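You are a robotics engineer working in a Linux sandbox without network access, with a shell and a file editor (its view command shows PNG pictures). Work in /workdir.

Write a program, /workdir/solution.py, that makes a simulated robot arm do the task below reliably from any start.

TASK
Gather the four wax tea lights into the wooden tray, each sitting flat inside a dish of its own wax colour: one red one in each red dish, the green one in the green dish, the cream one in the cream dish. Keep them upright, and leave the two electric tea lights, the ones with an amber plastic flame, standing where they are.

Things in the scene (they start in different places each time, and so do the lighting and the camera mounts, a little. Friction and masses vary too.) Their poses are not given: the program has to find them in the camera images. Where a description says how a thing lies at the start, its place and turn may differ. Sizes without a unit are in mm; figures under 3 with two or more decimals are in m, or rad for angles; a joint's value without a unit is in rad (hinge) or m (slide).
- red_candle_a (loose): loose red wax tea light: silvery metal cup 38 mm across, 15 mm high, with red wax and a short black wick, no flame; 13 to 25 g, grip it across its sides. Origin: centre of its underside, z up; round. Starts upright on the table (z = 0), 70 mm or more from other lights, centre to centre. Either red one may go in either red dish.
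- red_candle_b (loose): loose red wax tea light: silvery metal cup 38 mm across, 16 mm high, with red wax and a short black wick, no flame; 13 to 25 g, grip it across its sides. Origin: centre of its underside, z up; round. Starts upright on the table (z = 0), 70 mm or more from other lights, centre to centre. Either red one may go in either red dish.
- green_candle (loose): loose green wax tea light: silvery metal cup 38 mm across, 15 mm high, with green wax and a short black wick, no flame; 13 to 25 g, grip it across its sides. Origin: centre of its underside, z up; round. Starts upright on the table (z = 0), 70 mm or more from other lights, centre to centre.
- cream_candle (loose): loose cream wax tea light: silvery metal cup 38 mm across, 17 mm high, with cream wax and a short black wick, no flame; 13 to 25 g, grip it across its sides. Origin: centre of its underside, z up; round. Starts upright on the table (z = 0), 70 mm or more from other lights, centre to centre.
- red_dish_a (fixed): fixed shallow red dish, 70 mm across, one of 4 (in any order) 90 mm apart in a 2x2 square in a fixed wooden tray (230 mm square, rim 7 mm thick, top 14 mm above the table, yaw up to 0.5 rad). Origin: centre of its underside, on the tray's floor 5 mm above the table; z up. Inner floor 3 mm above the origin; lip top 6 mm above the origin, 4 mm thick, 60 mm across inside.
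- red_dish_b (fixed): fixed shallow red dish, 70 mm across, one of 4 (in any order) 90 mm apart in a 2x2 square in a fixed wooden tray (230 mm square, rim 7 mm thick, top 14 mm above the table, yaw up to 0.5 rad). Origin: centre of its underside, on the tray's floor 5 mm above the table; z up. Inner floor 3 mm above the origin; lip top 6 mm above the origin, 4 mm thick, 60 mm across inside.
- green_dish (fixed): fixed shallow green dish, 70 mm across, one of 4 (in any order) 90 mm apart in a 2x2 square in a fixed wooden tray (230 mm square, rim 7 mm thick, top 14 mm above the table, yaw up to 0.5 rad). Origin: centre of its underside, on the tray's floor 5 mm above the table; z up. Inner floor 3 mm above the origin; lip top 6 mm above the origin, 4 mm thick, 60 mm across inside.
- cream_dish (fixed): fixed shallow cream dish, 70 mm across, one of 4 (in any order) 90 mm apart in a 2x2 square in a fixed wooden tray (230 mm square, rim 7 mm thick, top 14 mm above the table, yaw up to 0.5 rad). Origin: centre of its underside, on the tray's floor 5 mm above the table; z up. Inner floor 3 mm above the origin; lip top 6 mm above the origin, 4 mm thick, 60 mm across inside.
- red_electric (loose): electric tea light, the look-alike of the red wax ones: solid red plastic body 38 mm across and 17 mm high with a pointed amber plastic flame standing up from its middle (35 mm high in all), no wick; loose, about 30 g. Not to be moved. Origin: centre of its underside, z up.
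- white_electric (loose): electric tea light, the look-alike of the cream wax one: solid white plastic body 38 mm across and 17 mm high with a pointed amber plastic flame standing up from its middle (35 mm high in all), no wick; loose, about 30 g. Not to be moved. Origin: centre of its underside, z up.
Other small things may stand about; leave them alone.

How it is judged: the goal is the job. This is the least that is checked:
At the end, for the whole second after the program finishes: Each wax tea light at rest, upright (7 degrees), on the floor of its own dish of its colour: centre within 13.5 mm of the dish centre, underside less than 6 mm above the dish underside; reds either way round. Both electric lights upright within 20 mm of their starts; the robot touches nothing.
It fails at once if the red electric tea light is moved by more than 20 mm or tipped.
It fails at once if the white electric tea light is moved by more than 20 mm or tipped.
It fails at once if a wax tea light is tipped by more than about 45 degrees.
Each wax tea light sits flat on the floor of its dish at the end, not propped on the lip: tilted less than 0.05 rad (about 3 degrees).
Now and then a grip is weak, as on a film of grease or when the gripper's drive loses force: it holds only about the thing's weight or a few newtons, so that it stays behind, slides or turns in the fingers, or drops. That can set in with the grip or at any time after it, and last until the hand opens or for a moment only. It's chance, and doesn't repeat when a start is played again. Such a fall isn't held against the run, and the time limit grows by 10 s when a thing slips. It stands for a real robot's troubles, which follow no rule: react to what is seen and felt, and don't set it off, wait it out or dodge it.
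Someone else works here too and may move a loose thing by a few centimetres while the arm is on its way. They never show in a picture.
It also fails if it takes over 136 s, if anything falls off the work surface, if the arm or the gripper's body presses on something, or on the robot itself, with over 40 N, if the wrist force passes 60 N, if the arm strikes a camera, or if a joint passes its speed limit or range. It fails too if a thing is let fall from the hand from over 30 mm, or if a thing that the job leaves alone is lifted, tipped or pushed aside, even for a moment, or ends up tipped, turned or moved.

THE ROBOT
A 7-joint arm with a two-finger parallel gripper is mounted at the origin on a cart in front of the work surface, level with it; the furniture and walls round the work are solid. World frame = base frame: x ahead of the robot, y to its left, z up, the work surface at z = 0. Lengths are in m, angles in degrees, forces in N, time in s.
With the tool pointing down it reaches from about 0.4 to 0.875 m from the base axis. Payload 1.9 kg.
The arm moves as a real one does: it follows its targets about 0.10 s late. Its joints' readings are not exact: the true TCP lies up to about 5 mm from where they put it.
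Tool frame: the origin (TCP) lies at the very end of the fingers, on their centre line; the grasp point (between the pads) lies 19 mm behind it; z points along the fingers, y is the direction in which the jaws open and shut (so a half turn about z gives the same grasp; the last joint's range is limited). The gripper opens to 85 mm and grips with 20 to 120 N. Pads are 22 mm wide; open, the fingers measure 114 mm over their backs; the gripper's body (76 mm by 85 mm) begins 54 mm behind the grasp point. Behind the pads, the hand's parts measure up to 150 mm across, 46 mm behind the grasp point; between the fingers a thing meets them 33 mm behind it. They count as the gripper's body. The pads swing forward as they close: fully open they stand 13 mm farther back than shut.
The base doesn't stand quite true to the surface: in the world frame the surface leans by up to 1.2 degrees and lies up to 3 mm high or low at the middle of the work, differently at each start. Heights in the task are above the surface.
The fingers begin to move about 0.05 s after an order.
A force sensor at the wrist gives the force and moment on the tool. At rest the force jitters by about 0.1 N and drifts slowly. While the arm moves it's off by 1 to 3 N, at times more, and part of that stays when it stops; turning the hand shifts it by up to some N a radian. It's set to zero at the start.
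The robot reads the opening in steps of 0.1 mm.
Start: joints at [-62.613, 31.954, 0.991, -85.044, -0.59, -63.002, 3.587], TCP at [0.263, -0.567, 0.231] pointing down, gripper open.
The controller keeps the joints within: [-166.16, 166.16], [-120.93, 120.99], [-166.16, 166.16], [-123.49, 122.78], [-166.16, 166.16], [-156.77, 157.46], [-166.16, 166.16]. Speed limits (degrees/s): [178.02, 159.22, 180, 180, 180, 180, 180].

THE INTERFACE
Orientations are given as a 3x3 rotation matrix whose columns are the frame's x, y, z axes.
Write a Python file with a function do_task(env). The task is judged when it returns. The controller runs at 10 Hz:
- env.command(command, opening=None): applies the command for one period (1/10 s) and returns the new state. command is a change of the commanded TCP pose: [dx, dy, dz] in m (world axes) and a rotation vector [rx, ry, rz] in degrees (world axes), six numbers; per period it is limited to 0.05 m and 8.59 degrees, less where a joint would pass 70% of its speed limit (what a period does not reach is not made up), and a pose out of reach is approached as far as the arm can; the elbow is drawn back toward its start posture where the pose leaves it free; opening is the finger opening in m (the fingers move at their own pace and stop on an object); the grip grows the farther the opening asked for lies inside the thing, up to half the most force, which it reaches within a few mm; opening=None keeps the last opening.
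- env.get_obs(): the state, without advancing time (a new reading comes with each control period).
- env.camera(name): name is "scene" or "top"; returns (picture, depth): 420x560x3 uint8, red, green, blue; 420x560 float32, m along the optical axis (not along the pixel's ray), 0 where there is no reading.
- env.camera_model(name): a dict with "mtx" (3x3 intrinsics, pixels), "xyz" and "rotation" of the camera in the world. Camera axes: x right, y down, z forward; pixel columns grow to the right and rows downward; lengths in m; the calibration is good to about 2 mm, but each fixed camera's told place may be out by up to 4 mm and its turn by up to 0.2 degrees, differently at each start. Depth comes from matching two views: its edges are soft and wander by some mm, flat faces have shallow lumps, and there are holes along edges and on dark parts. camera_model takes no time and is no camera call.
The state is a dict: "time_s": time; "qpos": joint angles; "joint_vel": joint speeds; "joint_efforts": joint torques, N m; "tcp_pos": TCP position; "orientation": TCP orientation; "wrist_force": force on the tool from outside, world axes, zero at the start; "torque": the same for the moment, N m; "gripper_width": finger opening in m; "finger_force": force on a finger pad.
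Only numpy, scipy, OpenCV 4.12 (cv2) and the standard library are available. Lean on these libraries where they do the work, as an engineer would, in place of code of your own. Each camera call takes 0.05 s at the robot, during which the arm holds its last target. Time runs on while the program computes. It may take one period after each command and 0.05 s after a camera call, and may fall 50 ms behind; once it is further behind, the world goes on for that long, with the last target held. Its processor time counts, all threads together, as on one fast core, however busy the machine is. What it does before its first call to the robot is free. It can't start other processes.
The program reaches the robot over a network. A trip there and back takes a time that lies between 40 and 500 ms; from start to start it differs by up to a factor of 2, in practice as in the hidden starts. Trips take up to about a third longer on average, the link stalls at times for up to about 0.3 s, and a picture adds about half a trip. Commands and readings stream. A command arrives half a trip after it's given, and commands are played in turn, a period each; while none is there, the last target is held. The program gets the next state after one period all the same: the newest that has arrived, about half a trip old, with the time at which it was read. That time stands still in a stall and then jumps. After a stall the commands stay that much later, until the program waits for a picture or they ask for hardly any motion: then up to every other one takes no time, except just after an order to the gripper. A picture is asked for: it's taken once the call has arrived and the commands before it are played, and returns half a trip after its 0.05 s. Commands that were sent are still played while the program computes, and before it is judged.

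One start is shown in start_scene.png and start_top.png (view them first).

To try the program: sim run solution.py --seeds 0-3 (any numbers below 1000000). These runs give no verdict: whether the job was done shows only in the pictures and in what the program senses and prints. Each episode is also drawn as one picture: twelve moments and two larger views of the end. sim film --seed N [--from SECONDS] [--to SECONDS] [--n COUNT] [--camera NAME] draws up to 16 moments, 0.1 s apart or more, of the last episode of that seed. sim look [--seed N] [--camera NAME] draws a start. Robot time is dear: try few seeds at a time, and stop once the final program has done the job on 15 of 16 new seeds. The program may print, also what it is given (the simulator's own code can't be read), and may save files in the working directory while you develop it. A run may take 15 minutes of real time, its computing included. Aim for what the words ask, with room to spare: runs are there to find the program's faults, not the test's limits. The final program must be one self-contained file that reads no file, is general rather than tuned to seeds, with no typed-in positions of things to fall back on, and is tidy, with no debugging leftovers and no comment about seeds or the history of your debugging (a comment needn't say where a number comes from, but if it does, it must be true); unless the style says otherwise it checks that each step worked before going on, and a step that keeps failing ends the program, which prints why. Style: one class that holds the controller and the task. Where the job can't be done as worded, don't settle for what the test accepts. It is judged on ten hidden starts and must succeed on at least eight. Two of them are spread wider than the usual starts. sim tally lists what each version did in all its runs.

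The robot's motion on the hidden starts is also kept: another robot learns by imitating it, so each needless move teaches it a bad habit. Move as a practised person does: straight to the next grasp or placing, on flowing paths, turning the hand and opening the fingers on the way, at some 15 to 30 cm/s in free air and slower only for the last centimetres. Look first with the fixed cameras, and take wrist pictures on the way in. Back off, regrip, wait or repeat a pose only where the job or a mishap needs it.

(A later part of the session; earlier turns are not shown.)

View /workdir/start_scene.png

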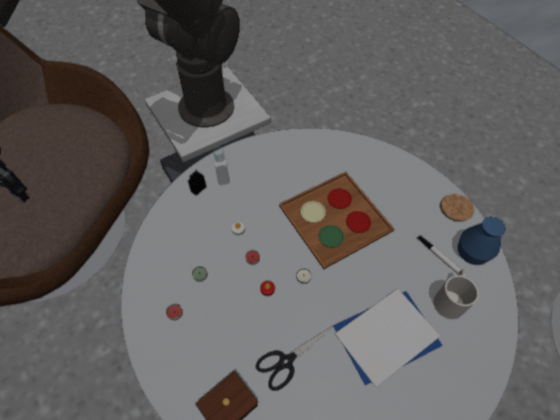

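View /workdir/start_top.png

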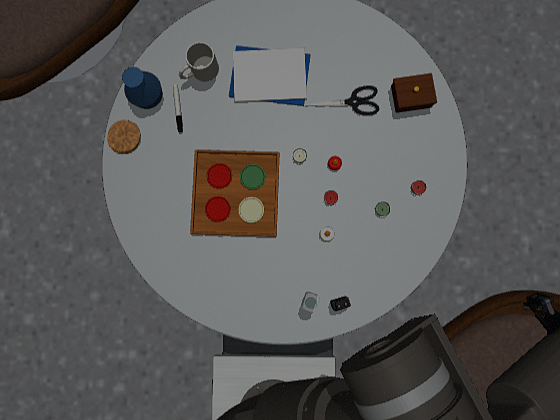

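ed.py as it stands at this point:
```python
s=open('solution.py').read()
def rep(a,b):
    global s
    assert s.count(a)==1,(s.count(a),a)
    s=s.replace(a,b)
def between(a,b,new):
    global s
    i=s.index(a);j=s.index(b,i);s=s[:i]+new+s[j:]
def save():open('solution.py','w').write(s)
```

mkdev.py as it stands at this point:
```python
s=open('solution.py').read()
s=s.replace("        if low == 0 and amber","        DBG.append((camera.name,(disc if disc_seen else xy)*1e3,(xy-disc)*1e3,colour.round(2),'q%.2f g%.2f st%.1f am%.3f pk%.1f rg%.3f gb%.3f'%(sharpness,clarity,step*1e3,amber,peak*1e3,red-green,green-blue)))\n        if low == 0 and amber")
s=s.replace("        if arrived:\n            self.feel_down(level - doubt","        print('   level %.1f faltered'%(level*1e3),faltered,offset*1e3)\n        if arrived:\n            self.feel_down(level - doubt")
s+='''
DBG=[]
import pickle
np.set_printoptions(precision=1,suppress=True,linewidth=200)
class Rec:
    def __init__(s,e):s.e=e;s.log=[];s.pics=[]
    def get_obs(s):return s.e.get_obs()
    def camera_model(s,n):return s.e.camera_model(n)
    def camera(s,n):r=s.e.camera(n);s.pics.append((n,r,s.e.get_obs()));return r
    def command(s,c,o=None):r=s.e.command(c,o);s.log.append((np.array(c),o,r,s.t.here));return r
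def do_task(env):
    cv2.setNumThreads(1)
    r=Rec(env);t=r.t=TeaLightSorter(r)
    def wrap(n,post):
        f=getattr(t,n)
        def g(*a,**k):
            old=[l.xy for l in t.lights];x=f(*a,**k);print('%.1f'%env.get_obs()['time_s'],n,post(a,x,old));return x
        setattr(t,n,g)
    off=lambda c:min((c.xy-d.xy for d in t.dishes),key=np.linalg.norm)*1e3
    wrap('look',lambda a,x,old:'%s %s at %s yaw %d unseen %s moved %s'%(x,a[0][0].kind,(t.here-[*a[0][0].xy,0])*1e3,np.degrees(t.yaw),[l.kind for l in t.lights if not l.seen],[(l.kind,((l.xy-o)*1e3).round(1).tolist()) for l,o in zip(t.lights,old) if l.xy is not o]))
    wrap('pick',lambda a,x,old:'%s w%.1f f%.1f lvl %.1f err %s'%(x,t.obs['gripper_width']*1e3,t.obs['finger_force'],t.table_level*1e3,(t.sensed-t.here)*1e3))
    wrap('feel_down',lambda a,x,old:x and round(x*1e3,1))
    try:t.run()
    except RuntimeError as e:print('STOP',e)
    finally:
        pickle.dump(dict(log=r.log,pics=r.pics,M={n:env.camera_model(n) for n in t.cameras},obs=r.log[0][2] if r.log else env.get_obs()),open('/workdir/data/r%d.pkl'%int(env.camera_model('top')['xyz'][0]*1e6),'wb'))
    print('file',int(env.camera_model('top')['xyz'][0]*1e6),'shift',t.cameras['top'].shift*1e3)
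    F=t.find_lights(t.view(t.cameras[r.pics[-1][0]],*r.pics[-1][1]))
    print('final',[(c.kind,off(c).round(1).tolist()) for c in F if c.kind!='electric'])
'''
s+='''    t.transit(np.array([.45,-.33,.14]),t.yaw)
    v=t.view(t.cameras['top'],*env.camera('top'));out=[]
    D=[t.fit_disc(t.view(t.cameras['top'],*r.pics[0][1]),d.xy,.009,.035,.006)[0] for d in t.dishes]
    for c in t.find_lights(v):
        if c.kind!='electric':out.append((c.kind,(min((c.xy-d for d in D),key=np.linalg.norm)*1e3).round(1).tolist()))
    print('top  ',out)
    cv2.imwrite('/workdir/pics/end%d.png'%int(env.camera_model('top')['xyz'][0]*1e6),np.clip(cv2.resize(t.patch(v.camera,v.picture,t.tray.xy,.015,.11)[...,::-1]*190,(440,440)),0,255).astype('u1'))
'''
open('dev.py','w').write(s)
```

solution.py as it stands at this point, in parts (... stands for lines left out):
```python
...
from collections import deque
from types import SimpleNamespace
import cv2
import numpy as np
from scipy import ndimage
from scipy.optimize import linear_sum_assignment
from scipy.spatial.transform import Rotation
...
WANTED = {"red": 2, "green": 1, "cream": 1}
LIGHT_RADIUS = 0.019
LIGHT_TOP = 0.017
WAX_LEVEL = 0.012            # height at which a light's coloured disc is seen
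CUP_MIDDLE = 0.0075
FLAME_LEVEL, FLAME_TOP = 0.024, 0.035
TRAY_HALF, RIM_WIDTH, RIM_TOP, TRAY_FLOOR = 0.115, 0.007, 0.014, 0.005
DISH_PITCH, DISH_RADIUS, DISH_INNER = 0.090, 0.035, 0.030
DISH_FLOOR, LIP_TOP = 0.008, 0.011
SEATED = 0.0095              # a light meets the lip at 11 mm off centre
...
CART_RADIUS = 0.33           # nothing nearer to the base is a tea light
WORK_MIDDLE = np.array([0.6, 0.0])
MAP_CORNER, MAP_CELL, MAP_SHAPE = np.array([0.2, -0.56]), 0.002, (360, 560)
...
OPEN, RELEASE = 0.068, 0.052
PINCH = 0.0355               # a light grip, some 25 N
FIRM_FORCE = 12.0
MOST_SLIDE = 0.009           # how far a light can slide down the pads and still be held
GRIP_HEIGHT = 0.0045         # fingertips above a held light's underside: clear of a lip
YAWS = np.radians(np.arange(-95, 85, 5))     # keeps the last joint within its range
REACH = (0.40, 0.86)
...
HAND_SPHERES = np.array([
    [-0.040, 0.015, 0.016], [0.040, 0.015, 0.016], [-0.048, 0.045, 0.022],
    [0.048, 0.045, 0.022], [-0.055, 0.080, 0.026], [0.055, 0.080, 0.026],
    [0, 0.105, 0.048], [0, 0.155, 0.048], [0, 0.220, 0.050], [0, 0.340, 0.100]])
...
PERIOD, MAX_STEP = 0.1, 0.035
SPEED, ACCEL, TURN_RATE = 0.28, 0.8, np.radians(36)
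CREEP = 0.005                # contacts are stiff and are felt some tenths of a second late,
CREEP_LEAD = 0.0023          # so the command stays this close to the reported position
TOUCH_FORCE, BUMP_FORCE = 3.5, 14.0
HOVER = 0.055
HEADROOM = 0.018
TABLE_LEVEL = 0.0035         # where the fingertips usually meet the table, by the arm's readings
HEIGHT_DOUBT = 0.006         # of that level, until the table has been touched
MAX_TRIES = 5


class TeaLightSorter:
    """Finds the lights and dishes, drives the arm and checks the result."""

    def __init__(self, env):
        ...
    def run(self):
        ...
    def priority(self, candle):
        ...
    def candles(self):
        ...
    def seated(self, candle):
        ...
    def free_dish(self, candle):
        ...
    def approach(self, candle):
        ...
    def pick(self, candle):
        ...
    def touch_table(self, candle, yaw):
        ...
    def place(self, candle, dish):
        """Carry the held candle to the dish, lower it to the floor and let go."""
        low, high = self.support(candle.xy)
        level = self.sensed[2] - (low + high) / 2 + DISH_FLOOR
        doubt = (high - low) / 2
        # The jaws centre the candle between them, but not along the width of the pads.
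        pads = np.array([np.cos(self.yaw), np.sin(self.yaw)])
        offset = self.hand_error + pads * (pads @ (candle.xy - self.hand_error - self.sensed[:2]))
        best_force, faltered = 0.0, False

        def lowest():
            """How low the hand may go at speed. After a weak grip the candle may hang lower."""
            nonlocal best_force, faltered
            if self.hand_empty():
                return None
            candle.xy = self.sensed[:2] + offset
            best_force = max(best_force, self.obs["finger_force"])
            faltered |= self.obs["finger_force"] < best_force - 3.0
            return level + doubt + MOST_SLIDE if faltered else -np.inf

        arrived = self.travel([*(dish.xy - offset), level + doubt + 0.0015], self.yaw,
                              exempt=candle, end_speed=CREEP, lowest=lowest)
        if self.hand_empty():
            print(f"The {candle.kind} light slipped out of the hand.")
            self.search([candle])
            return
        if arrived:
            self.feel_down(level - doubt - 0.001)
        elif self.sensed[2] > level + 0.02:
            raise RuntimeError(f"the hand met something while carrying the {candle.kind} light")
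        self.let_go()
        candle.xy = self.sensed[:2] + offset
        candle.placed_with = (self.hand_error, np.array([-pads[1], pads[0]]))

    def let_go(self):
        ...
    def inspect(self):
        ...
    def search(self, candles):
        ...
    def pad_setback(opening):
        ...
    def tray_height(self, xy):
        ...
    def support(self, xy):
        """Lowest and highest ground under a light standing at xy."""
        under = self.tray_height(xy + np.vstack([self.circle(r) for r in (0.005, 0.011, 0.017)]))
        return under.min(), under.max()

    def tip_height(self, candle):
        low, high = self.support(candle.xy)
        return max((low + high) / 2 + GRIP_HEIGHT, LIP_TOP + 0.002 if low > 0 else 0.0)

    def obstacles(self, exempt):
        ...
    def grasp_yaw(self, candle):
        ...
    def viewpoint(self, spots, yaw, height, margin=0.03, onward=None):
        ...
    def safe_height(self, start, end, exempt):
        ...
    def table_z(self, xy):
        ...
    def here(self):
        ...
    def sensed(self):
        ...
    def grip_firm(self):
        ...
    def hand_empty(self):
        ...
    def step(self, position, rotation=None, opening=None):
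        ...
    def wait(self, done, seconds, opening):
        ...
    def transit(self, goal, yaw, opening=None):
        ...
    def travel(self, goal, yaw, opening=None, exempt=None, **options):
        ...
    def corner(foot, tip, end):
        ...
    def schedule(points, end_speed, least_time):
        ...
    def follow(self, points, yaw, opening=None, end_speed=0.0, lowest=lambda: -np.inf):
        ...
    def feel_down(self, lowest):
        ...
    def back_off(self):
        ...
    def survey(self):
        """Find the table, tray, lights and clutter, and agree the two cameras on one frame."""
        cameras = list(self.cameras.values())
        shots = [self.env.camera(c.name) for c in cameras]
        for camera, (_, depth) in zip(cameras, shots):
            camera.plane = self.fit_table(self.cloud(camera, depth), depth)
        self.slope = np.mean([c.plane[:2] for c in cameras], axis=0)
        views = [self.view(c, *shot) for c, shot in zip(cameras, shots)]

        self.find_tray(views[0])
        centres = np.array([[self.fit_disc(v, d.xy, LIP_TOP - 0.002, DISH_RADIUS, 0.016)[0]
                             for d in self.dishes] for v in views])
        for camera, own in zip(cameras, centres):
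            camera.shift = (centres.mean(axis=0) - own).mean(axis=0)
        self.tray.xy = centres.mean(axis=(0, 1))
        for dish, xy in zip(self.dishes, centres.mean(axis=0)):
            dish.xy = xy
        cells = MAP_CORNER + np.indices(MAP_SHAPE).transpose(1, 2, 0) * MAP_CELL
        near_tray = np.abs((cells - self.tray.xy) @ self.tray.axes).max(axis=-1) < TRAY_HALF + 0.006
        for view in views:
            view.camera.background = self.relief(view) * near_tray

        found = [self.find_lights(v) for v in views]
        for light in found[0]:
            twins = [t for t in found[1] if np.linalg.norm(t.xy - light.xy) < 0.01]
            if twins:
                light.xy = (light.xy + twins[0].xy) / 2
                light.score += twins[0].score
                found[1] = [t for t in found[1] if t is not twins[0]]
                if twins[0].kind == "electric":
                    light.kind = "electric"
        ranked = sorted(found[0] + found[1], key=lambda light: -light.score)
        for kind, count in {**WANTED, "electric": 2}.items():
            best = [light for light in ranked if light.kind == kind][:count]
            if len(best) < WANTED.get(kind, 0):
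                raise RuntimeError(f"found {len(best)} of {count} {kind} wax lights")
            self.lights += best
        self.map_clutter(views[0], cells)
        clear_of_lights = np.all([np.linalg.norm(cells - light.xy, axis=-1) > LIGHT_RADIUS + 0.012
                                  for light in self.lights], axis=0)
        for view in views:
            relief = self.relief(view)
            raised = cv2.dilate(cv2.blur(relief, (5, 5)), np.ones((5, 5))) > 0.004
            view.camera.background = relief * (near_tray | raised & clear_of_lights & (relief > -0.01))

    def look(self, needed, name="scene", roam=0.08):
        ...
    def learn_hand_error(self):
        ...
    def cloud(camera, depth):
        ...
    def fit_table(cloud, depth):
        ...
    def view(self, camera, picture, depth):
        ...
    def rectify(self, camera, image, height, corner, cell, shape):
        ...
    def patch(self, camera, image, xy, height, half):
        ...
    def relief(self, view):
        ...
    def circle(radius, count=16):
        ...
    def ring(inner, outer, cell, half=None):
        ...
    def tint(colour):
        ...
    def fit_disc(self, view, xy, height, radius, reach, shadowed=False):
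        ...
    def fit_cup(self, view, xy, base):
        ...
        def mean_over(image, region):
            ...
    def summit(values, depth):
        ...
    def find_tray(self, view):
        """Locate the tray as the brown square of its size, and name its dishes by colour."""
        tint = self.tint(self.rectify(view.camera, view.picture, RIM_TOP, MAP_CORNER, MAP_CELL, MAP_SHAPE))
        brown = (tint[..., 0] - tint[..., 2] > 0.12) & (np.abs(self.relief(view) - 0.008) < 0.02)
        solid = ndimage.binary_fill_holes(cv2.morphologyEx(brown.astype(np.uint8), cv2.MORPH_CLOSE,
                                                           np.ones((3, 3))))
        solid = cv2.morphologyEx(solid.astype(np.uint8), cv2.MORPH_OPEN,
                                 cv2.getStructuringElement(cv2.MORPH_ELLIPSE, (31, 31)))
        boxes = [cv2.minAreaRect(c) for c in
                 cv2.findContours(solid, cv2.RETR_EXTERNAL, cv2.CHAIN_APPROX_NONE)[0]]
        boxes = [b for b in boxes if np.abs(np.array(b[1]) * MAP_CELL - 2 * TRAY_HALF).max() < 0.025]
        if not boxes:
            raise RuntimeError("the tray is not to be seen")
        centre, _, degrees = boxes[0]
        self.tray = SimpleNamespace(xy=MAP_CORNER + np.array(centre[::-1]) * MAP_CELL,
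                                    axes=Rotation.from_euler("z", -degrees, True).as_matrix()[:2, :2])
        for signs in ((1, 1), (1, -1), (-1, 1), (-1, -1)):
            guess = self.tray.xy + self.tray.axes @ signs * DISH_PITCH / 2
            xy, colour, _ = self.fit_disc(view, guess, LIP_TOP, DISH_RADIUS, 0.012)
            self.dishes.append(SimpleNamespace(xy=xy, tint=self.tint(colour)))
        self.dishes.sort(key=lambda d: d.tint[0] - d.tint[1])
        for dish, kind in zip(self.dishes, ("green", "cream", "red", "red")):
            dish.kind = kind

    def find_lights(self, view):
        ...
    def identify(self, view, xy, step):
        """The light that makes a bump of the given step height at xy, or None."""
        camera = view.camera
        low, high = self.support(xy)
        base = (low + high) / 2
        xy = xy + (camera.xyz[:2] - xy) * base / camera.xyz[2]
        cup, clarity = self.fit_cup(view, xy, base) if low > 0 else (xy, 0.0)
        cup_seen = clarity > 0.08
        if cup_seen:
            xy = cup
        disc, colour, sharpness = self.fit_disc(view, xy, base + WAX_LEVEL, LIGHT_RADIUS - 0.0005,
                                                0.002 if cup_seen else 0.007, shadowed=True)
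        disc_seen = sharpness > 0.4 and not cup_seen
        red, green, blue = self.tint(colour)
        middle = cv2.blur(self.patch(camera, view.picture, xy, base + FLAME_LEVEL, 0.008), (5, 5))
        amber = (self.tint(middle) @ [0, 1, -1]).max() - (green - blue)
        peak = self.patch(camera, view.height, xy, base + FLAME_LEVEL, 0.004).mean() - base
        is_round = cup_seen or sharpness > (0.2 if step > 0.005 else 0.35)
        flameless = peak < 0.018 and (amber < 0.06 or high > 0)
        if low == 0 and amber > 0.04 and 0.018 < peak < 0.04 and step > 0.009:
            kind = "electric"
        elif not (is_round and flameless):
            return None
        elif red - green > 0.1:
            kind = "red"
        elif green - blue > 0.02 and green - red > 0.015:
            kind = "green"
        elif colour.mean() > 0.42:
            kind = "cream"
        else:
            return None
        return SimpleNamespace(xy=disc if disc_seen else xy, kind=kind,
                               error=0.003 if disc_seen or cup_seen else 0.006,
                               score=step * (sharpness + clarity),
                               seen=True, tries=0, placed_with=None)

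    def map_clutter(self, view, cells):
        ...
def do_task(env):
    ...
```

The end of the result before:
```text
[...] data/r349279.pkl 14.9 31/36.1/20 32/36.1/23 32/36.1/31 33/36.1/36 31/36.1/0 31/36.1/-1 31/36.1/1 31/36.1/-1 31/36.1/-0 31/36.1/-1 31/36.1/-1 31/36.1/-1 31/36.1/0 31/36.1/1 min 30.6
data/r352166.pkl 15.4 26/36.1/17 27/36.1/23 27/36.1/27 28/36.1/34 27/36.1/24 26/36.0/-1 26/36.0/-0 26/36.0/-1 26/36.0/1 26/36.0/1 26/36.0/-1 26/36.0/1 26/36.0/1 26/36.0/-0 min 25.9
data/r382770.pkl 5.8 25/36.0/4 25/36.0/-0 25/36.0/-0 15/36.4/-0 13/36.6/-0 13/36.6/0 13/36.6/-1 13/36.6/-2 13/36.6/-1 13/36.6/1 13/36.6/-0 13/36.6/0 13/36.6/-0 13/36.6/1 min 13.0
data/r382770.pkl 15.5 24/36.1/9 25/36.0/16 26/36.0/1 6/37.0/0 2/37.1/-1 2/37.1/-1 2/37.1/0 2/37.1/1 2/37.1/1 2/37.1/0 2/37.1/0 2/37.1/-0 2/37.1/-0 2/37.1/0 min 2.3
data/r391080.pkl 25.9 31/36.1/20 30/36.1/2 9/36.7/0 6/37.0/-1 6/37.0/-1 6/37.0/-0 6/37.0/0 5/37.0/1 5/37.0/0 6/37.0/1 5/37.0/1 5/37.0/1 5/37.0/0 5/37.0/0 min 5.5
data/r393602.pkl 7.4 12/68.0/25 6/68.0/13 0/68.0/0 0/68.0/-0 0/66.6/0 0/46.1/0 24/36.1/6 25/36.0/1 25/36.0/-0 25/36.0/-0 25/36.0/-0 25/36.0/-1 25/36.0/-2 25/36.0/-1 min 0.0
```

```bash
cd /workdir; python3 - <<'E'
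from ed import *
between("        best_force, faltered =","        arrived = self.travel([*(dish",'''        best_force, faltered, slid = 0.0, False, False

        def lowest():
            """How low the hand may go at speed.

            After a lapse the candle may hang lower in the fingers. A grip that
            just stays light holds it, and gives way if it lands early.
            """
            nonlocal best_force, faltered, slid
            if self.hand_empty():
                return None
            candle.xy = self.sensed[:2] + offset
            force = self.obs["finger_force"]
            slid |= force < 3.0 or (faltered and force > 18.0)
            best_force = max(best_force, force)
            faltered |= force < best_force - 3.0
            return level + doubt + MOST_SLIDE if slid else -np.inf

''')
rep("(dish.xy - offset), level + doubt + 0.0015]","(dish.xy - offset - SET_DOWN_BIAS), level + doubt + 0.0015]")
rep("level - doubt - 0.001)","level - doubt - 0.0008)")
rep("        candle.xy = self.sensed[:2] + offset\n        candle.placed","        candle.xy = self.sensed[:2] + offset + SET_DOWN_BIAS\n        candle.placed")
rep("MAX_TRIES = 5","SET_DOWN_BIAS = np.array([0.0025, -0.002])     # mean miss of the arm at the tray\nMAX_TRIES = 5")
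rep("(0.005, 0.011, 0.017)","(0.005, 0.010, 0.015)")
rep("""        return max((low + high) / 2 + GRIP_HEIGHT, LIP_TOP + 0.002 if low > 0 else 0.0)""",
"""        ledge = max(high, LIP_TOP) if high > 0 else 0.0
        return max((low + high) / 2 + GRIP_HEIGHT, ledge + 0.002)""")
rep("green - red > 0.015","green - red > 0.012")
rep("        self.find_tray(views[0])\n","""        if not any(self.find_tray(view) for view in views):
            raise RuntimeError("the tray is not to be seen")
""")
rep('''        if not boxes:
            raise RuntimeError("the tray is not to be seen")
''','''        if not boxes:
            return False
''')
rep("            dish.kind = kind\n","            dish.kind = kind\n        return True\n")
save()
s=open('mkdev.py').read().replace("'%(level*1e3),faltered,","'%(level*1e3),faltered,slid,")
open('mkdev.py','w').write(s)
E
python3 mkdev.py; python3 - <<'E'
s=open('dev.py').read()
s=s.replace("    try:t.run()","""    real=t.place;plan=['lip','rim','floor','wrong']
    def place(c,d):
        if getattr(c,'done',0):return real(c,d)
        c.done=1;k=plan.pop(0);A=t.tray.axes
        u=max([A[:,0],-A[:,0],A[:,1],-A[:,1]],key=lambda a:-a[1])
        if k=='wrong':k='lip2'
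        xy={'lip':d.xy+[.0,.018],'rim':t.tray.xy+u*.121,'floor':t.tray.xy+[.004,0],'lip2':d.xy+[.024,0]}[k]
        t.travel([*xy,t.support(xy)[1]+.0065],t.yaw,exempt=c);t.wait(lambda:0,.3,None);t.let_go();c.xy=xy+[.01,-.02];print('LEFT',c.kind,k,xy*1e3)
        t.search([c]);print('found',c.xy*1e3,t.support(c.xy))
    t.place=place
    try:t.run()""")
open('ex.py','w').write(s)
E
sim run ex.py --seeds 16,17 | grep -v 'feel_down None'
```

```text
seed 16: ran (49.05 s, 0.39 s of it while the program computed)
  peaks (forces smoothed over 0.04 s; joint_speed as a share of its limit): {'wrist_N': 32.01, 'joint_speed': 0.36}; upsets: ['red_candle_a was moved 20 mm at 2.4 s']
  printed:
    2.9 look True cream at [-20.  20.  55.] yaw -55 unseen ['electric'] moved [('red', [20.0, -3.7])]
    5.5 feel_down -5.6
    6.2 pick True w36.1 f30.9 lvl 4.9 err [ 0.3 -0.5  0.7]
    LEFT cream lip [417.4  73.6]
    10.1 look True cream at [ 4.6 10.4 70. ] yaw -55 unseen [] moved [('cream', [-14.6, 19.6])]
    found [412.8  73.2] (np.float64(0.008), np.float64(0.011))
    11.3 pick True w36.1 f28.9 lvl 4.9 err [ 1.7 -0.2  2. ]
       level 13.3 faltered False False [-1.2  0.8]
    13.4 feel_down 14.7
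    15.3 look True red at [-10.  10.  55.] yaw -45 unseen ['cream'] moved []
    16.6 pick True w36.1 f26.6 lvl 4.9 err [ 2.  -0.5  0.7]
    LEFT red rim [450.2 -26.3]
    19.1 look True red at [-6.5 24.9 70. ] yaw -45 unseen ['cream'] moved [('red', [-13.5, 5.1])]
    found [446.7 -41.1] (np.float64(0.0), np.float64(0.0))
    21.0 pick True w36.1 f26.8 lvl 4.9 err [-0.1 -0.6  1.2]
       level 12.5 faltered False False [0.1 0.6]
    25.4 look True green at [-10.  10.  55.] yaw -30 unseen [] moved [('red', [-4.6, 3.5])]
    26.6 pick True w36.1 f30.1 lvl 4.9 err [ 0.6 -0.5  1.7]
    LEFT green floor [472.6  93.3]
    30.0 look True green at [-15.7  -0.3  70. ] yaw -29 unseen [] moved [('green', [-14.3, 20.3])]
    found [468.3  93.6] (np.float64(0.005), np.float64(0.005))
    31.2 pick True w36.0 f22.7 lvl 4.9 err [-0.9 -0.2  1.4]
       level 16.2 faltered False False [-2.4  0.1]
    35.1 look True red at [-20.  20.  55.] yaw -29 unseen ['red', 'green', 'cream'] moved []
    36.3 pick True w36.0 f25.9 lvl 4.9 err [ 1.9 -0.3  1.4]
    LEFT red lip2 [455.1 144.6]
    40.2 look True red at [-12.7  -2.1  70. ] yaw -29 unseen [] moved [('red', [-17.3, 22.1]), ('green', [-2.5, 1.7])]
    found [447.8 146.7] (np.float64(0.008), np.float64(0.011))
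    41.4 pick True w36.1 f28.8 lvl 4.9 err [-0.6 -0.4  1.8]
       level 13.1 faltered False False [-3.1  0.2]
    43.5 feel_down 14.6
    45.1 look True red at [-4.4  0.6 90. ] yaw -50 unseen [] moved []
    All four wax tea lights sit in their dishes.
    file 354769 shift [2.3 3.5]
    final [('cream', [0.8, -1.2]), ('red', [-0.1, 1.4]), ('green', [-2.3, 2.8]), ('red', [-4.3, 3.2])]
    top   [('red', [2.4, -0.4]), ('green', [-0.2, 1.3]), ('red', [-3.1, 1.5])]
seed 17: ran (52.23 s, 0.33 s of it while the program computed)
  peaks (forces smoothed over 0.04 s; joint_speed as a share of its limit): {'wrist_N': 38.36, 'joint_speed': 0.34}
  printed:
    3.0 look True green at [-20. -10.  55.] yaw 10 unseen [] moved []
    5.3 feel_down -5.0
    6.1 pick True w36.1 f29.5 lvl 5.5 err [ 0.4 -0.5  1.1]
    LEFT green lip [565.3 201.2]
    10.6 look True green at [-49.4  -1.3  70. ] yaw 10 unseen [] moved [('green', [-10.6, 21.3]), ('electric', [-4.0, 1.5])]
    found [564.7 202.5] (np.float64(0.008), np.float64(0.011))
    13.5 pick True w36.1 f33.2 lvl 5.5 err [ 0.  -0.4 -0.1]
       level 11.2 faltered False False [-0.1  0.4]
    17.7 look True red at [-10.  10.  55.] yaw -50 unseen [] moved [('green', [-5.7, -1.0])]
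    18.9 pick True w36.0 f22.1 lvl 5.5 err [ 0.4 -3.7  1.5]
    LEFT red rim [498.8  24.7]
    21.6 look True red at [-2.4 25.3 70. ] yaw -50 unseen [] moved [('red', [-17.6, 4.7])]
    found [491.2   9.4] (np.float64(0.0), np.float64(0.0))
    23.4 pick True w36.1 f27.5 lvl 5.5 err [1.2 0.3 1. ]
       level 12.3 faltered False False [-4.  -1.5]
    25.3 feel_down 12.7
    27.3 look True cream at [-10.  20.  55.] yaw -50 unseen ['red', 'green'] moved []
    28.5 pick True w36.0 f27.7 lvl 5.5 err [ 0.4 -2.9  1.8]
    LEFT cream floor [518.8 144.6]
    32.2 look True cream at [-2.9  8.4 70. ] yaw -50 unseen [] moved [('red', [-2.6, 3.7]), ('cream', [-17.1, 21.6])]
    found [511.6 146.2] (np.float64(0.005), np.float64(0.005))
    34.0 pick True w36.0 f23.3 lvl 5.5 err [-1.4 -1.3  0.9]
       level 15.7 faltered False False [-2.6 -1.2]
    38.1 look True red at [ 0. 10. 55.] yaw -40 unseen ['electric'] moved []
    39.2 pick True w36.1 f29.5 lvl 5.5 err [ 2.7 -1.4  0.9]
    LEFT red lip2 [500.2 195.2]
    43.2 look True red at [-4.   8.6 70. ] yaw -40 unseen [] moved [('red', [-16.0, 21.4])]
    found [494.2 196.6] (np.float64(0.008), np.float64(0.011))
    44.4 pick True w36.0 f25.8 lvl 5.5 err [-1.1  0.2  0.7]
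       level 12.0 faltered False False [-3.5 -1.7]
    46.5 feel_down 13.5
    48.1 look True red at [-79.5  97.3  90. ] yaw -55 unseen [] moved [('red', [-2.1, 2.9])]
    All four wax tea lights sit in their dishes.
    file 367552 shift [ 0.9 -0.1]
    final [('green', [-5.8, -1.3]), ('cream', [-4.7, -0.1]), ('red', [-1.7, 3.6]), ('red', [-1.6, 3.1])]
    top   [('cream', [-5.3, 0.5]), ('red', [-0.4, 1.9]), ('green', [-4.6, -2.5]), ('red', [-0.6, 2.2])]
seed 16 drawn, picture: /workdir/pics/film_41_16.png
seed 17 drawn, picture: /workdir/pics/film_41_17.png
2 run
```

```bash
cd /workdir; python3 - <<'E'
from ed import *
rep("(dish.xy - offset - SET_DOWN_BIAS)","(dish.xy - offset)")
rep(" + offset + SET_DOWN_BIAS\n"," + offset\n")
rep("        best_force, faltered, slid = 0.0","        if low == 0:\n            offset = offset + CARRY_BIAS\n        best_force, faltered, slid = 0.0")
rep("SET_DOWN_BIAS = np.array([0.0025, -0.002])     # mean miss of the arm at the tray","CARRY_BIAS = np.array([0.0022, -0.0018])     # the arm's mean miss from table to tray")
save()
E
cat solution.py; awk 'length>100{print FILENAME": "FNR}' solution.py; python3 -m pyflakes solution.py
```

```text
"""Put four wax tea lights into the dishes of their colour; leave the electric ones.

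Positions are (x, y, h): world x and y, and the height above the leaning table, in m.
Angles are in rad. The yaw is the heading of the tool's x axis; the jaws lie across it.
"""
from collections import deque
from types import SimpleNamespace

import cv2
import numpy as np
from scipy import ndimage
from scipy.optimize import linear_sum_assignment
from scipy.spatial.transform import Rotation

# Things
WANTED = {"red": 2, "green": 1, "cream": 1}
LIGHT_RADIUS = 0.019
LIGHT_TOP = 0.017
WAX_LEVEL = 0.012            # height at which a light's coloured disc is seen
CUP_MIDDLE = 0.0075
FLAME_LEVEL, FLAME_TOP = 0.024, 0.035
TRAY_HALF, RIM_WIDTH, RIM_TOP, TRAY_FLOOR = 0.115, 0.007, 0.014, 0.005
DISH_PITCH, DISH_RADIUS, DISH_INNER = 0.090, 0.035, 0.030
DISH_FLOOR, LIP_TOP = 0.008, 0.011
SEATED = 0.0095              # a light meets the lip at 11 mm off centre

# Plan view of the work area
CART_RADIUS = 0.33           # nothing nearer to the base is a tea light
WORK_MIDDLE = np.array([0.6, 0.0])
MAP_CORNER, MAP_CELL, MAP_SHAPE = np.array([0.2, -0.56]), 0.002, (360, 560)

# Hand
OPEN, RELEASE = 0.068, 0.052
PINCH = 0.0355               # a light grip, some 25 N
FIRM_FORCE = 12.0
MOST_SLIDE = 0.009           # how far a light can slide down the pads and still be held
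GRIP_HEIGHT = 0.0045         # fingertips above a held light's underside: clear of a lip
YAWS = np.radians(np.arange(-95, 85, 5))     # keeps the last joint within its range
REACH = (0.40, 0.86)
# Spheres that cover the hand and wrist: along the jaws, above the TCP, radius
HAND_SPHERES = np.array([
    [-0.040, 0.015, 0.016], [0.040, 0.015, 0.016], [-0.048, 0.045, 0.022],
    [0.048, 0.045, 0.022], [-0.055, 0.080, 0.026], [0.055, 0.080, 0.026],
    [0, 0.105, 0.048], [0, 0.155, 0.048], [0, 0.220, 0.050], [0, 0.340, 0.100]])

# Motion
PERIOD, MAX_STEP = 0.1, 0.035
SPEED, ACCEL, TURN_RATE = 0.28, 0.8, np.radians(36)
CREEP = 0.005                # contacts are stiff and are felt some tenths of a second late,
CREEP_LEAD = 0.0023          # so the command stays this close to the reported position
TOUCH_FORCE, BUMP_FORCE = 3.5, 14.0
HOVER = 0.055
HEADROOM = 0.018
TABLE_LEVEL = 0.0035         # where the fingertips usually meet the table, by the arm's readings
HEIGHT_DOUBT = 0.006         # of that level, until the table has been touched
CARRY_BIAS = np.array([0.0022, -0.0018])     # the arm's mean miss from table to tray
MAX_TRIES = 5


class TeaLightSorter:
    """Finds the lights and dishes, drives the arm and checks the result."""

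    def __init__(self, env):
        self.env = env
        self.obs = env.get_obs()
        self.target = np.array(self.obs["tcp_pos"], float)
        self.rotation = Rotation.from_matrix(self.obs["orientation"])
        self.yaw = np.arctan2(self.obs["orientation"][1][0], self.obs["orientation"][0][0])
        self.forces = deque([self.obs["wrist_force"]], maxlen=7)
        self.cameras = {name: SimpleNamespace(name=name, shift=np.zeros(2), background=0.0,
                                              **env.camera_model(name))
                        for name in ("top", "scene")}
        self.slope = np.zeros(2)
        self.table_level = TABLE_LEVEL
        self.table_touched = False
        self.hand_error = np.zeros(2)     # where the cameras see the hand, less where it reports
        self.looked_from = None
        self.tray = None
        self.clutter = np.zeros((0, 3))
        self.dishes, self.lights = [], []

    # ------------------------------------------------------------------ task

    def run(self):
        self.survey()
        while True:
            todo = [c for c in self.candles() if not self.seated(c)]
            if not todo:
                if self.inspect():
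                    print("All four wax tea lights sit in their dishes.")
                    return
                continue
            candle = min(todo, key=self.priority)
            candle.tries += 1
            if candle.tries > MAX_TRIES:
                raise RuntimeError(f"the {candle.kind} light is not in its dish "
                                   f"after {MAX_TRIES} tries")
            self.approach(candle)
            if self.seated(candle):
                continue
            dish = self.free_dish(candle)
            if dish is None:
                raise RuntimeError(f"no {candle.kind} dish is free")
            if self.pick(candle):
                self.place(candle, dish)

    def priority(self, candle):
        """Finish what is begun; otherwise take the nearest light that has room round it."""
        cramped = self.grasp_yaw(candle)[1] < 0.012
        return (self.free_dish(candle) is None, -candle.tries, cramped,
                np.linalg.norm(candle.xy - self.here[:2]))

    def candles(self):
        return [light for light in self.lights if light.kind in WANTED]

    def seated(self, candle):
        return any(d.kind == candle.kind and np.linalg.norm(d.xy - candle.xy) < SEATED
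                   for d in self.dishes)

    def free_dish(self, candle):
        """The nearest dish of the candle's colour with no other light in the way."""
        others = [light.xy for light in self.lights if light is not candle]
        free = [d for d in self.dishes if d.kind == candle.kind
                and np.linalg.norm(others - d.xy, axis=1).min() > 0.05]
        return min(free, key=lambda d: np.linalg.norm(d.xy - candle.xy), default=None)

    def approach(self, candle):
        """Bring the open hand next to the candle and confirm where it stands now."""
        if (candle.seen and np.array_equal(self.target, self.looked_from)
                and np.linalg.norm(candle.xy - self.here[:2]) < 0.1):
            return
        yaw, _ = self.grasp_yaw(candle)
        self.transit(self.viewpoint([candle.xy], yaw, HOVER, onward=candle.xy), yaw, OPEN)
        if not self.look([candle]):
            self.search([candle])

    def pick(self, candle):
        """Grip the candle across its sides. False if the hand does not hold it."""
        yaw, room = self.grasp_yaw(candle)
        if room < 0:
            raise RuntimeError(f"there is no room for the fingers round the {candle.kind} light")
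        grasp = np.r_[candle.xy - self.hand_error,
                      self.tip_height(candle) - self.pad_setback(2 * LIGHT_RADIUS)]
        if self.table_touched:
            arrived = self.travel(grasp, yaw, OPEN, exempt=candle)
        else:
            arrived = self.touch_table(candle, yaw) and self.follow([self.here, grasp], yaw)
        if not arrived:
            print(f"The fingers met something on the way to the {candle.kind} light.")
            self.back_off()
            return False
        for _ in range(2):
            if self.wait(self.grip_firm, 1.2, PINCH):
                return True
            print(f"No firm grip on the {candle.kind} light.")
            missed = self.obs["gripper_width"] < PINCH + 0.001
            self.let_go()
            if missed:
                break
        return False

    def touch_table(self, candle, yaw):
        """End the first descent on the table: the cameras give its height too coarsely."""
        level = -self.pad_setback(OPEN)
        if self.travel([*candle.xy, level + HEIGHT_DOUBT], yaw, exempt=candle, end_speed=CREEP):
            contact = self.feel_down(level - 2 * HEIGHT_DOUBT)
        else:
            contact = self.sensed[2]
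        if contact is None:
            raise RuntimeError("the table is not where the cameras put it")
        if contact < level + HEIGHT_DOUBT + 0.003:
            self.table_level += contact - level
            self.table_touched = True
        return self.table_touched

    def place(self, candle, dish):
        """Carry the held candle to the dish, lower it to the floor and let go."""
        low, high = self.support(candle.xy)
        level = self.sensed[2] - (low + high) / 2 + DISH_FLOOR
        doubt = (high - low) / 2
        # The jaws centre the candle between them, but not along the width of the pads.
        pads = np.array([np.cos(self.yaw), np.sin(self.yaw)])
        offset = self.hand_error + pads * (pads @ (candle.xy - self.hand_error - self.sensed[:2]))
        if low == 0:
            offset = offset + CARRY_BIAS
        best_force, faltered, slid = 0.0, False, False

        def lowest():
            """How low the hand may go at speed.

            After a lapse the candle may hang lower in the fingers. A grip that
            just stays light holds it, and gives way if it lands early.
            """
            nonlocal best_force, faltered, slid
            if self.hand_empty():
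                return None
            candle.xy = self.sensed[:2] + offset
            force = self.obs["finger_force"]
            slid |= force < 3.0 or (faltered and force > 18.0)
            best_force = max(best_force, force)
            faltered |= force < best_force - 3.0
            return level + doubt + MOST_SLIDE if slid else -np.inf

        arrived = self.travel([*(dish.xy - offset), level + doubt + 0.0015], self.yaw,
                              exempt=candle, end_speed=CREEP, lowest=lowest)
        if self.hand_empty():
            print(f"The {candle.kind} light slipped out of the hand.")
            self.search([candle])
            return
        if arrived:
            self.feel_down(level - doubt - 0.0008)
        elif self.sensed[2] > level + 0.02:
            raise RuntimeError(f"the hand met something while carrying the {candle.kind} light")
        self.let_go()
        candle.xy = self.sensed[:2] + offset
        candle.placed_with = (self.hand_error, np.array([-pads[1], pads[0]]))

    def let_go(self):
        if not self.wait(lambda: self.obs["gripper_width"] > RELEASE - 0.008, 2.0, RELEASE):
            raise RuntimeError("the fingers do not open")

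    def inspect(self):
        """Withdraw the hand and check that every candle is seen in its dish."""
        candles = self.candles()
        self.transit(self.viewpoint([c.xy for c in candles], self.yaw, 0.09), self.yaw)
        if not self.look(candles):
            self.search(candles)
        return all(self.seated(c) for c in candles)

    def search(self, candles):
        """Clear the view more and more widely until the candles are found again."""
        unseen = list(candles)
        for margin, height in ((0.06, 0.07), (0.11, 0.13), (0.18, 0.20)):
            spot = self.viewpoint([c.xy for c in unseen], self.yaw, height, margin)
            self.transit(spot, self.yaw, OPEN)
            for name in ("scene", "top"):
                self.look(unseen, name, roam=0.4)
                unseen = [c for c in unseen if not c.seen]
                if not unseen:
                    return
        raise RuntimeError(f"the {unseen[0].kind} light is nowhere to be seen upright")

    # -------------------------------------------------------------- planning

    @staticmethod
    def pad_setback(opening):
        """How far the fingertips stand behind the TCP; they swing on a circle."""
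        link, stagger = 0.057, 0.006
        return np.sqrt(link**2 - stagger**2) - np.sqrt(link**2 - (opening / 2 - stagger)**2)

    def tray_height(self, xy):
        """Height of the tray and its dishes at the given points; 0 beside the tray."""
        edge = np.abs((xy - self.tray.xy) @ self.tray.axes).max(axis=-1)
        radius = np.min([np.linalg.norm(xy - d.xy, axis=-1) for d in self.dishes], axis=0)
        return np.select([edge > TRAY_HALF, edge > TRAY_HALF - RIM_WIDTH,
                          radius > DISH_RADIUS, radius > DISH_INNER],
                         [0.0, RIM_TOP, TRAY_FLOOR, LIP_TOP], DISH_FLOOR)

    def support(self, xy):
        """Lowest and highest ground under a light standing at xy."""
        under = self.tray_height(xy + np.vstack([self.circle(r) for r in (0.005, 0.010, 0.015)]))
        return under.min(), under.max()

    def tip_height(self, candle):
        low, high = self.support(candle.xy)
        ledge = max(high, LIP_TOP) if high > 0 else 0.0
        return max((low + high) / 2 + GRIP_HEIGHT, ledge + 0.002)

    def obstacles(self, exempt):
        """Points (x, y, h) on top of everything but the exempt light."""
        points = [self.clutter]
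        for light in self.lights:
            if light is not exempt:
                outline = light.xy + self.circle(LIGHT_RADIUS)
                top = self.support(light.xy)[1] + LIGHT_TOP
                points.append(np.c_[outline, np.full(len(outline), top)])
                if light.kind == "electric":
                    points.append([[*light.xy, FLAME_TOP]])
        return np.vstack(points)

    def grasp_yaw(self, candle):
        """The yaw that leaves room round the open hand with little turning, and that room."""
        points = self.obstacles(candle) - [*candle.xy, self.tip_height(candle)]
        points = points[(np.hypot(*points[:, :2].T) < 0.13) & (points[:, 2] > -0.001)]
        x, y, h = points.T[:, :, None]
        across = np.abs(x * np.cos(YAWS) + y * np.sin(YAWS))
        along = np.abs(x * np.sin(YAWS) - y * np.cos(YAWS))
        half_across = np.interp(h, [0.03, 0.045, 0.06, 0.07], [0.012, 0.02, 0.02, 0.043])
        half_along = np.interp(h, [0.025, 0.055], [OPEN / 2 + 0.0145, 0.075])
        outside = np.array([across - half_across, along - half_along])
        gap = np.linalg.norm(np.maximum(outside, 0), axis=0) + np.minimum(outside.max(axis=0), 0)
        room = gap.min(axis=0, initial=0.022)
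        view = self.cameras["scene"].xyz[:2] - candle.xy
        hiding = np.abs(np.sin(YAWS - np.arctan2(view[1], view[0])))
        best = np.argmin(np.abs(YAWS - self.yaw) + 3 * hiding**2 - 200 * room)
        return YAWS[best], room[best]

    def viewpoint(self, spots, yaw, height, margin=0.03, onward=None):
        """The hand position with least detour that leaves the spots in the scene camera's view."""
        grid = np.mgrid[-0.3:0.301:0.01, -0.3:0.301:0.01].reshape(2, -1).T + np.mean(spots, axis=0)
        radius = np.linalg.norm(grid, axis=1)
        grid = grid[(radius > REACH[0]) & (radius < REACH[1])]
        jaws = np.array([np.sin(yaw), -np.cos(yaw), 0.0])
        spheres = (np.c_[grid, np.full(len(grid), height)][:, None]
                   + HAND_SPHERES[:, :1] * jaws + HAND_SPHERES[:, 1:2] * [0, 0, 1])
        hidden = np.zeros(len(grid))
        for spot in spots:
            start = np.array([*spot, WAX_LEVEL])
            ray = self.cameras["scene"].xyz - start
            miss = np.linalg.norm(np.cross(spheres - start, ray / np.linalg.norm(ray)), axis=-1)
            hidden = np.maximum(hidden, (HAND_SPHERES[:, 2] + margin - miss).max(axis=1))
        cost = np.linalg.norm(grid - self.here[:2], axis=1) + 50 * hidden
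        if onward is not None:
            cost += 2 * np.linalg.norm(grid - onward, axis=1)
        best = grid[np.argmin(cost)]
        return np.array([*best, max(height, self.safe_height(best, best, None))])
< truncated lines 317-504 >
...           raised = cv2.dilate(cv2.blur(relief, (5, 5)), np.ones((5, 5))) > 0.004
            view.camera.background = relief * (near_tray | raised & clear_of_lights & (relief > -0.01))

    def look(self, needed, name="scene", roam=0.08):
        """Update the lights from a new picture. True if all the needed ones are in it."""
        camera = self.cameras[name]
        found = self.find_lights(self.view(camera, *self.env.camera(name)))
        cost = np.ones((len(self.lights), len(found)))
        for i, light in enumerate(self.lights):
            light.seen = False
            limit = roam if any(light is n for n in needed) else 0.06
            for j, other in enumerate(found):
                distance = np.linalg.norm(other.xy - light.xy)
                claimed = any(rival is not light and np.linalg.norm(other.xy - rival.xy) < 0.01
                              for rival in self.lights)
                if other.kind == light.kind and distance < limit and not claimed:
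                    cost[i, j] = distance
        for i, j in zip(*linear_sum_assignment(cost)):
            if cost[i, j] < 1:
                self.lights[i].seen = True
                if cost[i, j] > found[j].error:
                    self.lights[i].xy = found[j].xy
        self.looked_from = self.target
        self.learn_hand_error()
        return all(light.seen for light in needed)

    def learn_hand_error(self):
        """Correct the aim by how far along the jaws a placed candle is seen to be off centre."""
        for candle in self.candles():
            if candle.seen and candle.placed_with:
                (error_then, jaws), candle.placed_with = candle.placed_with, None
                miss = min((candle.xy - d.xy for d in self.dishes), key=np.linalg.norm)
                if 0.003 < abs(miss @ jaws) < 0.016:
                    self.hand_error = np.clip(error_then + 0.7 * jaws * (miss @ jaws), -0.005, 0.005)

    @staticmethod
    def cloud(camera, depth):
        """The world point of every pixel."""
        row, column = np.indices(depth.shape, dtype=np.float32)
        unproject = np.c_[camera.rotation @ np.linalg.inv(camera.mtx), camera.xyz]
        return cv2.transform(np.dstack([column * depth, row * depth, depth]), unproject)

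    @staticmethod
    def fit_table(cloud, depth):
        """Slopes and level of the table as one camera's depth has it."""
        points = cloud[::3, ::3][depth[::3, ::3] > 0].astype(float)
        points[:, :2] -= WORK_MIDDLE
        points = points[(np.abs(points[:, 2]) < 0.035) & (np.hypot(*points[:, :2].T) < 0.4)]
        design = np.c_[points[:, :2], np.ones(len(points))]
        inliers = np.ones(len(points), bool)
        for tolerance in (0.01, 0.006, 0.004, 0.004, 0.004, 0.004):
            plane = np.linalg.lstsq(design[inliers], points[inliers, 2], rcond=None)[0]
            inliers = np.abs(points[:, 2] - design @ plane) < tolerance
        return plane

    def view(self, camera, picture, depth):
        """A picture with each pixel's height above the table and the table's colour."""
        cloud = self.cloud(camera, depth)
        above = np.r_[-camera.plane[:2], 1.0, camera.plane[:2] @ WORK_MIDDLE - camera.plane[2]]
        valid = (depth > 0).astype(np.float32)
        height = cv2.blur(cv2.transform(cloud, above[None]) * valid, (3, 3))
        height /= np.maximum(cv2.blur(valid, (3, 3)), 1e-3)
        table = (depth > 0) & (np.abs(height) < 0.003)
        white = np.median(picture[::4, ::4][table[::4, ::4]], axis=0)
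        return SimpleNamespace(camera=camera, height=height, cloud=cloud, table=table, valid=valid,
                               picture=picture * (1 / white).astype(np.float32))

    def rectify(self, camera, image, height, corner, cell, shape):
        """Resample an image on a level above the table: rows along x, columns along y."""
        z = self.slope @ (corner - WORK_MIDDLE) + height
        origin = np.r_[corner - camera.shift, z] - camera.xyz
        grid = np.column_stack([[0, cell, cell * self.slope[1]], [cell, 0, cell * self.slope[0]], origin])
        return cv2.warpPerspective(image, camera.mtx @ camera.rotation.T @ grid, shape[::-1],
                                   flags=cv2.INTER_LINEAR | cv2.WARP_INVERSE_MAP)

    def patch(self, camera, image, xy, height, half):
        """A square plan view round xy, 1 mm to the pixel."""
        n = round(half * 1000)
        return self.rectify(camera, image, height, xy - n / 1000, 0.001, (2 * n + 1, 2 * n + 1))

    def relief(self, view):
        return self.rectify(view.camera, view.height, WAX_LEVEL, MAP_CORNER, MAP_CELL, MAP_SHAPE)

    @staticmethod
    def circle(radius, count=16):
        angle = np.linspace(0, 2 * np.pi, count, endpoint=False)
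        return radius * np.c_[np.cos(angle), np.sin(angle)]

    @staticmethod
    def ring(inner, outer, cell, half=None):
        """A kernel that averages between two radii."""
        n = round((half or outer) / cell)
        radius = np.hypot(*np.mgrid[-n:n + 1, -n:n + 1]) * cell
        mask = ((radius >= inner) & (radius <= outer)).astype(np.float32)
        return mask / mask.sum()

    @staticmethod
    def tint(colour):
        """Shares of red, green and blue; a third each for the table."""
        return colour / (np.sum(colour, axis=-1, keepdims=True) + 1e-6)

    def fit_disc(self, view, xy, height, radius, reach, shadowed=False):
        """Centre, colour and sharpness of outline of a plain disc within reach of xy.

        If a shadow may cross the disc, a fit on tint alone is tried too and the sharper one kept.
        """
        half = round(radius + 0.003, 3)
        patch = self.patch(view.camera, view.picture, xy, height, half + reach)
        n = len(patch) // 2
        distance = np.hypot(*np.mgrid[-n:n + 1, -n:n + 1]) / 1000
        inside = (distance > 0.006) & (distance < radius - 0.006)
        outline = (self.ring(radius - 0.0005, radius + 0.0025, 0.001, half)
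                   - self.ring(radius - 0.007, radius - 0.0025, 0.001, half))
        tint, shade = self.tint(patch), patch.mean(axis=2)
        other_tint = 8 * np.linalg.norm(tint - np.median(tint[inside], axis=0), axis=2)
        other_shade = shade - np.median(shade[inside])
        matches = []
        for unlike in [np.hypot(other_tint, other_shade)] + [other_tint] * shadowed:
            contrast = np.percentile(unlike[np.abs(distance - radius - 0.001) < 0.005], 70) + 0.02
            matches.append(cv2.matchTemplate(np.minimum(unlike / contrast, 1).astype(np.float32),
                                             outline, cv2.TM_CCORR))
        match = max(matches, key=np.max)
        centre = xy + (self.summit(match, 0.05) - len(match) // 2) / 1000
        return centre, np.median(patch[inside], axis=0), match.max()

    def fit_cup(self, view, xy, base):
        """Centre of a metal cup in the tray, and how clearly it stands out.

        The cup is greyer than a red or green dish; on the cream dish its wall is darker.
        """
        patch = self.patch(view.camera, view.picture, xy, base + CUP_MIDDLE, 0.046)
        # Seen aslant, the silhouette is a disc drawn out along the line of sight.
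        slant = (view.camera.xyz[:2] - xy) / view.camera.xyz[2]
        offsets = np.mgrid[-30:31, -30:31].transpose(1, 2, 0) / 1000
        along = np.clip(offsets @ slant / (slant @ slant + 1e-12), -CUP_MIDDLE, CUP_MIDDLE)
        edge = np.linalg.norm(offsets - along[..., None] * slant, axis=2) - LIGHT_RADIUS
        wax = np.linalg.norm(offsets + (WAX_LEVEL - CUP_MIDDLE) * slant, axis=2)
        beside = np.abs(edge - 0.002) < 0.002

        def mean_over(image, region):
            return cv2.matchTemplate(image.astype(np.float32),
                                     (region / region.sum()).astype(np.float32), cv2.TM_CCORR)

        dish = min(self.dishes, key=lambda d: np.linalg.norm(d.xy - xy))
        if dish.kind == "cream" and np.linalg.norm(dish.xy - xy) < DISH_INNER:
            light = np.log(patch.mean(axis=2) + 0.05)
            match = (np.minimum(mean_over(light, beside), mean_over(light, (wax > 0.01) & (wax < 0.016)))
                     - mean_over(light, (edge < 0) & (wax > 0.016)))
        else:
            saturation = np.linalg.norm(self.tint(patch) - 1 / 3, axis=2)
            grey = np.clip(1 - saturation / (np.percentile(saturation, 60) + 0.01), 0, 1)
            match = mean_over(grey, np.abs(edge + 0.003) < 0.003) - mean_over(grey, beside)
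        return xy + (self.summit(match, 0.03) - len(match) // 2) / 1000, match.max()

    @staticmethod
    def summit(values, depth):
        """Index of the maximum, to a fraction of a cell."""
        return np.array(ndimage.center_of_mass(np.maximum(values - values.max() + depth, 0)))

    def find_tray(self, view):
        """Locate the tray as the brown square of its size, and name its dishes by colour."""
        tint = self.tint(self.rectify(view.camera, view.picture, RIM_TOP, MAP_CORNER, MAP_CELL, MAP_SHAPE))
        brown = (tint[..., 0] - tint[..., 2] > 0.12) & (np.abs(self.relief(view) - 0.008) < 0.02)
        solid = ndimage.binary_fill_holes(cv2.morphologyEx(brown.astype(np.uint8), cv2.MORPH_CLOSE,
                                                           np.ones((3, 3))))
        solid = cv2.morphologyEx(solid.astype(np.uint8), cv2.MORPH_OPEN,
                                 cv2.getStructuringElement(cv2.MORPH_ELLIPSE, (31, 31)))
        boxes = [cv2.minAreaRect(c) for c in
                 cv2.findContours(solid, cv2.RETR_EXTERNAL, cv2.CHAIN_APPROX_NONE)[0]]
        boxes = [b for b in boxes if np.abs(np.array(b[1]) * MAP_CELL - 2 * TRAY_HALF).max() < 0.025]
        if not boxes:
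            return False
        centre, _, degrees = boxes[0]
        self.tray = SimpleNamespace(xy=MAP_CORNER + np.array(centre[::-1]) * MAP_CELL,
                                    axes=Rotation.from_euler("z", -degrees, True).as_matrix()[:2, :2])
        for signs in ((1, 1), (1, -1), (-1, 1), (-1, -1)):
            guess = self.tray.xy + self.tray.axes @ signs * DISH_PITCH / 2
            xy, colour, _ = self.fit_disc(view, guess, LIP_TOP, DISH_RADIUS, 0.012)
            self.dishes.append(SimpleNamespace(xy=xy, tint=self.tint(colour)))
        self.dishes.sort(key=lambda d: d.tint[0] - d.tint[1])
        for dish, kind in zip(self.dishes, ("green", "cream", "red", "red")):
            dish.kind = kind
        return True

    def find_lights(self, view):
        """All upright tea lights in a view: round bumps in depth with a disc-shaped top."""
        camera = view.camera
        relief = np.clip(self.relief(view) - camera.background, -0.003, 0.04)
        top = cv2.filter2D(relief, -1, self.ring(0, 0.015, MAP_CELL))
        around = cv2.filter2D(np.minimum(relief, 0.012), -1, self.ring(0.025, 0.031, MAP_CELL))
        rise = top - around
        peaks = (rise == cv2.dilate(rise, np.ones((15, 15)))) & (rise > 0.004)
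        lights = []
        for cell in np.argwhere(peaks & (top > 0.004) & (top < 0.03)):
            inside, outside = (
                ndimage.map_coordinates(relief, (cell + self.circle(r) / MAP_CELL).T, order=1)
                for r in (0.010, 0.027))
            step = np.percentile(inside - outside, 35)
            nearby = cv2.getRectSubPix(rise, (9, 9), cell[::-1].astype(float))
            xy = MAP_CORNER + (cell + self.summit(nearby, 0.002) - 4) * MAP_CELL
            if step > 0.003 and np.linalg.norm(xy) > CART_RADIUS:
                lights.append(self.identify(view, xy, step))
        ranked = sorted(filter(None, lights), key=lambda light: -light.score)
        return [light for i, light in enumerate(ranked)
                if all(np.linalg.norm(light.xy - better.xy) > 0.025 for better in ranked[:i])]

    def identify(self, view, xy, step):
        """The light that makes a bump of the given step height at xy, or None."""
        camera = view.camera
        low, high = self.support(xy)
        base = (low + high) / 2
        xy = xy + (camera.xyz[:2] - xy) * base / camera.xyz[2]
        cup, clarity = self.fit_cup(view, xy, base) if low > 0 else (xy, 0.0)
        cup_seen = clarity > 0.08
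        if cup_seen:
            xy = cup
        disc, colour, sharpness = self.fit_disc(view, xy, base + WAX_LEVEL, LIGHT_RADIUS - 0.0005,
                                                0.002 if cup_seen else 0.007, shadowed=True)
        disc_seen = sharpness > 0.4 and not cup_seen
        red, green, blue = self.tint(colour)
        middle = cv2.blur(self.patch(camera, view.picture, xy, base + FLAME_LEVEL, 0.008), (5, 5))
        amber = (self.tint(middle) @ [0, 1, -1]).max() - (green - blue)
        peak = self.patch(camera, view.height, xy, base + FLAME_LEVEL, 0.004).mean() - base
        is_round = cup_seen or sharpness > (0.2 if step > 0.005 else 0.35)
        flameless = peak < 0.018 and (amber < 0.06 or high > 0)
        if low == 0 and amber > 0.04 and 0.018 < peak < 0.04 and step > 0.009:
            kind = "electric"
        elif not (is_round and flameless):
            return None
        elif red - green > 0.1:
            kind = "red"
        elif green - blue > 0.02 and green - red > 0.012:
            kind = "green"
        elif colour.mean() > 0.42:
            kind = "cream"
        else:
            return None
        return SimpleNamespace(xy=disc if disc_seen else xy, kind=kind,
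                               error=0.003 if disc_seen or cup_seen else 0.006,
                               score=step * (sharpness + clarity),
                               seen=True, tries=0, placed_with=None)

    def map_clutter(self, view, cells):
        """Remember the tray and whatever else stands on the table, apart from the lights."""
        table = ndimage.binary_opening(view.table, iterations=2)
        outline = cv2.convexHull(view.cloud[table & (np.linalg.norm(
            view.cloud[..., :2] - WORK_MIDDLE, axis=-1) < 0.5)][::7, :2].copy())
        raised = (view.valid > 0) & (view.height < 0.25) & (cv2.medianBlur(view.height, 3) > 0.006)
        points = np.c_[view.cloud[raised][:, :2] + view.camera.shift, view.height[raised]][::2]
        keep = np.array([cv2.pointPolygonTest(outline, tuple(p), False) > 0 for p in points[:, :2]], bool)
        keep &= np.abs((points[:, :2] - self.tray.xy) @ self.tray.axes).max(axis=1) > TRAY_HALF + 0.008
        for light in self.lights:
            keep &= np.linalg.norm(points[:, :2] - light.xy, axis=1) > LIGHT_RADIUS + 0.012
        cells = cells[::2, ::2].reshape(-1, 2)
        tray = np.c_[cells, self.tray_height(cells)]
        self.clutter = np.vstack([points[keep], tray[tray[:, 2] > DISH_FLOOR]])


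def do_task(env):
    cv2.setNumThreads(1)
    try:
        TeaLightSorter(env).run()
    except RuntimeError as reason:
        print(f"Stopped: {reason}.")
solution.py: 505
solution.py: 537
solution.py: 575
solution.py: 650
solution.py: 665
solution.py: 673
solution.py: 678
solution.py: 753
solution.py: 754
```

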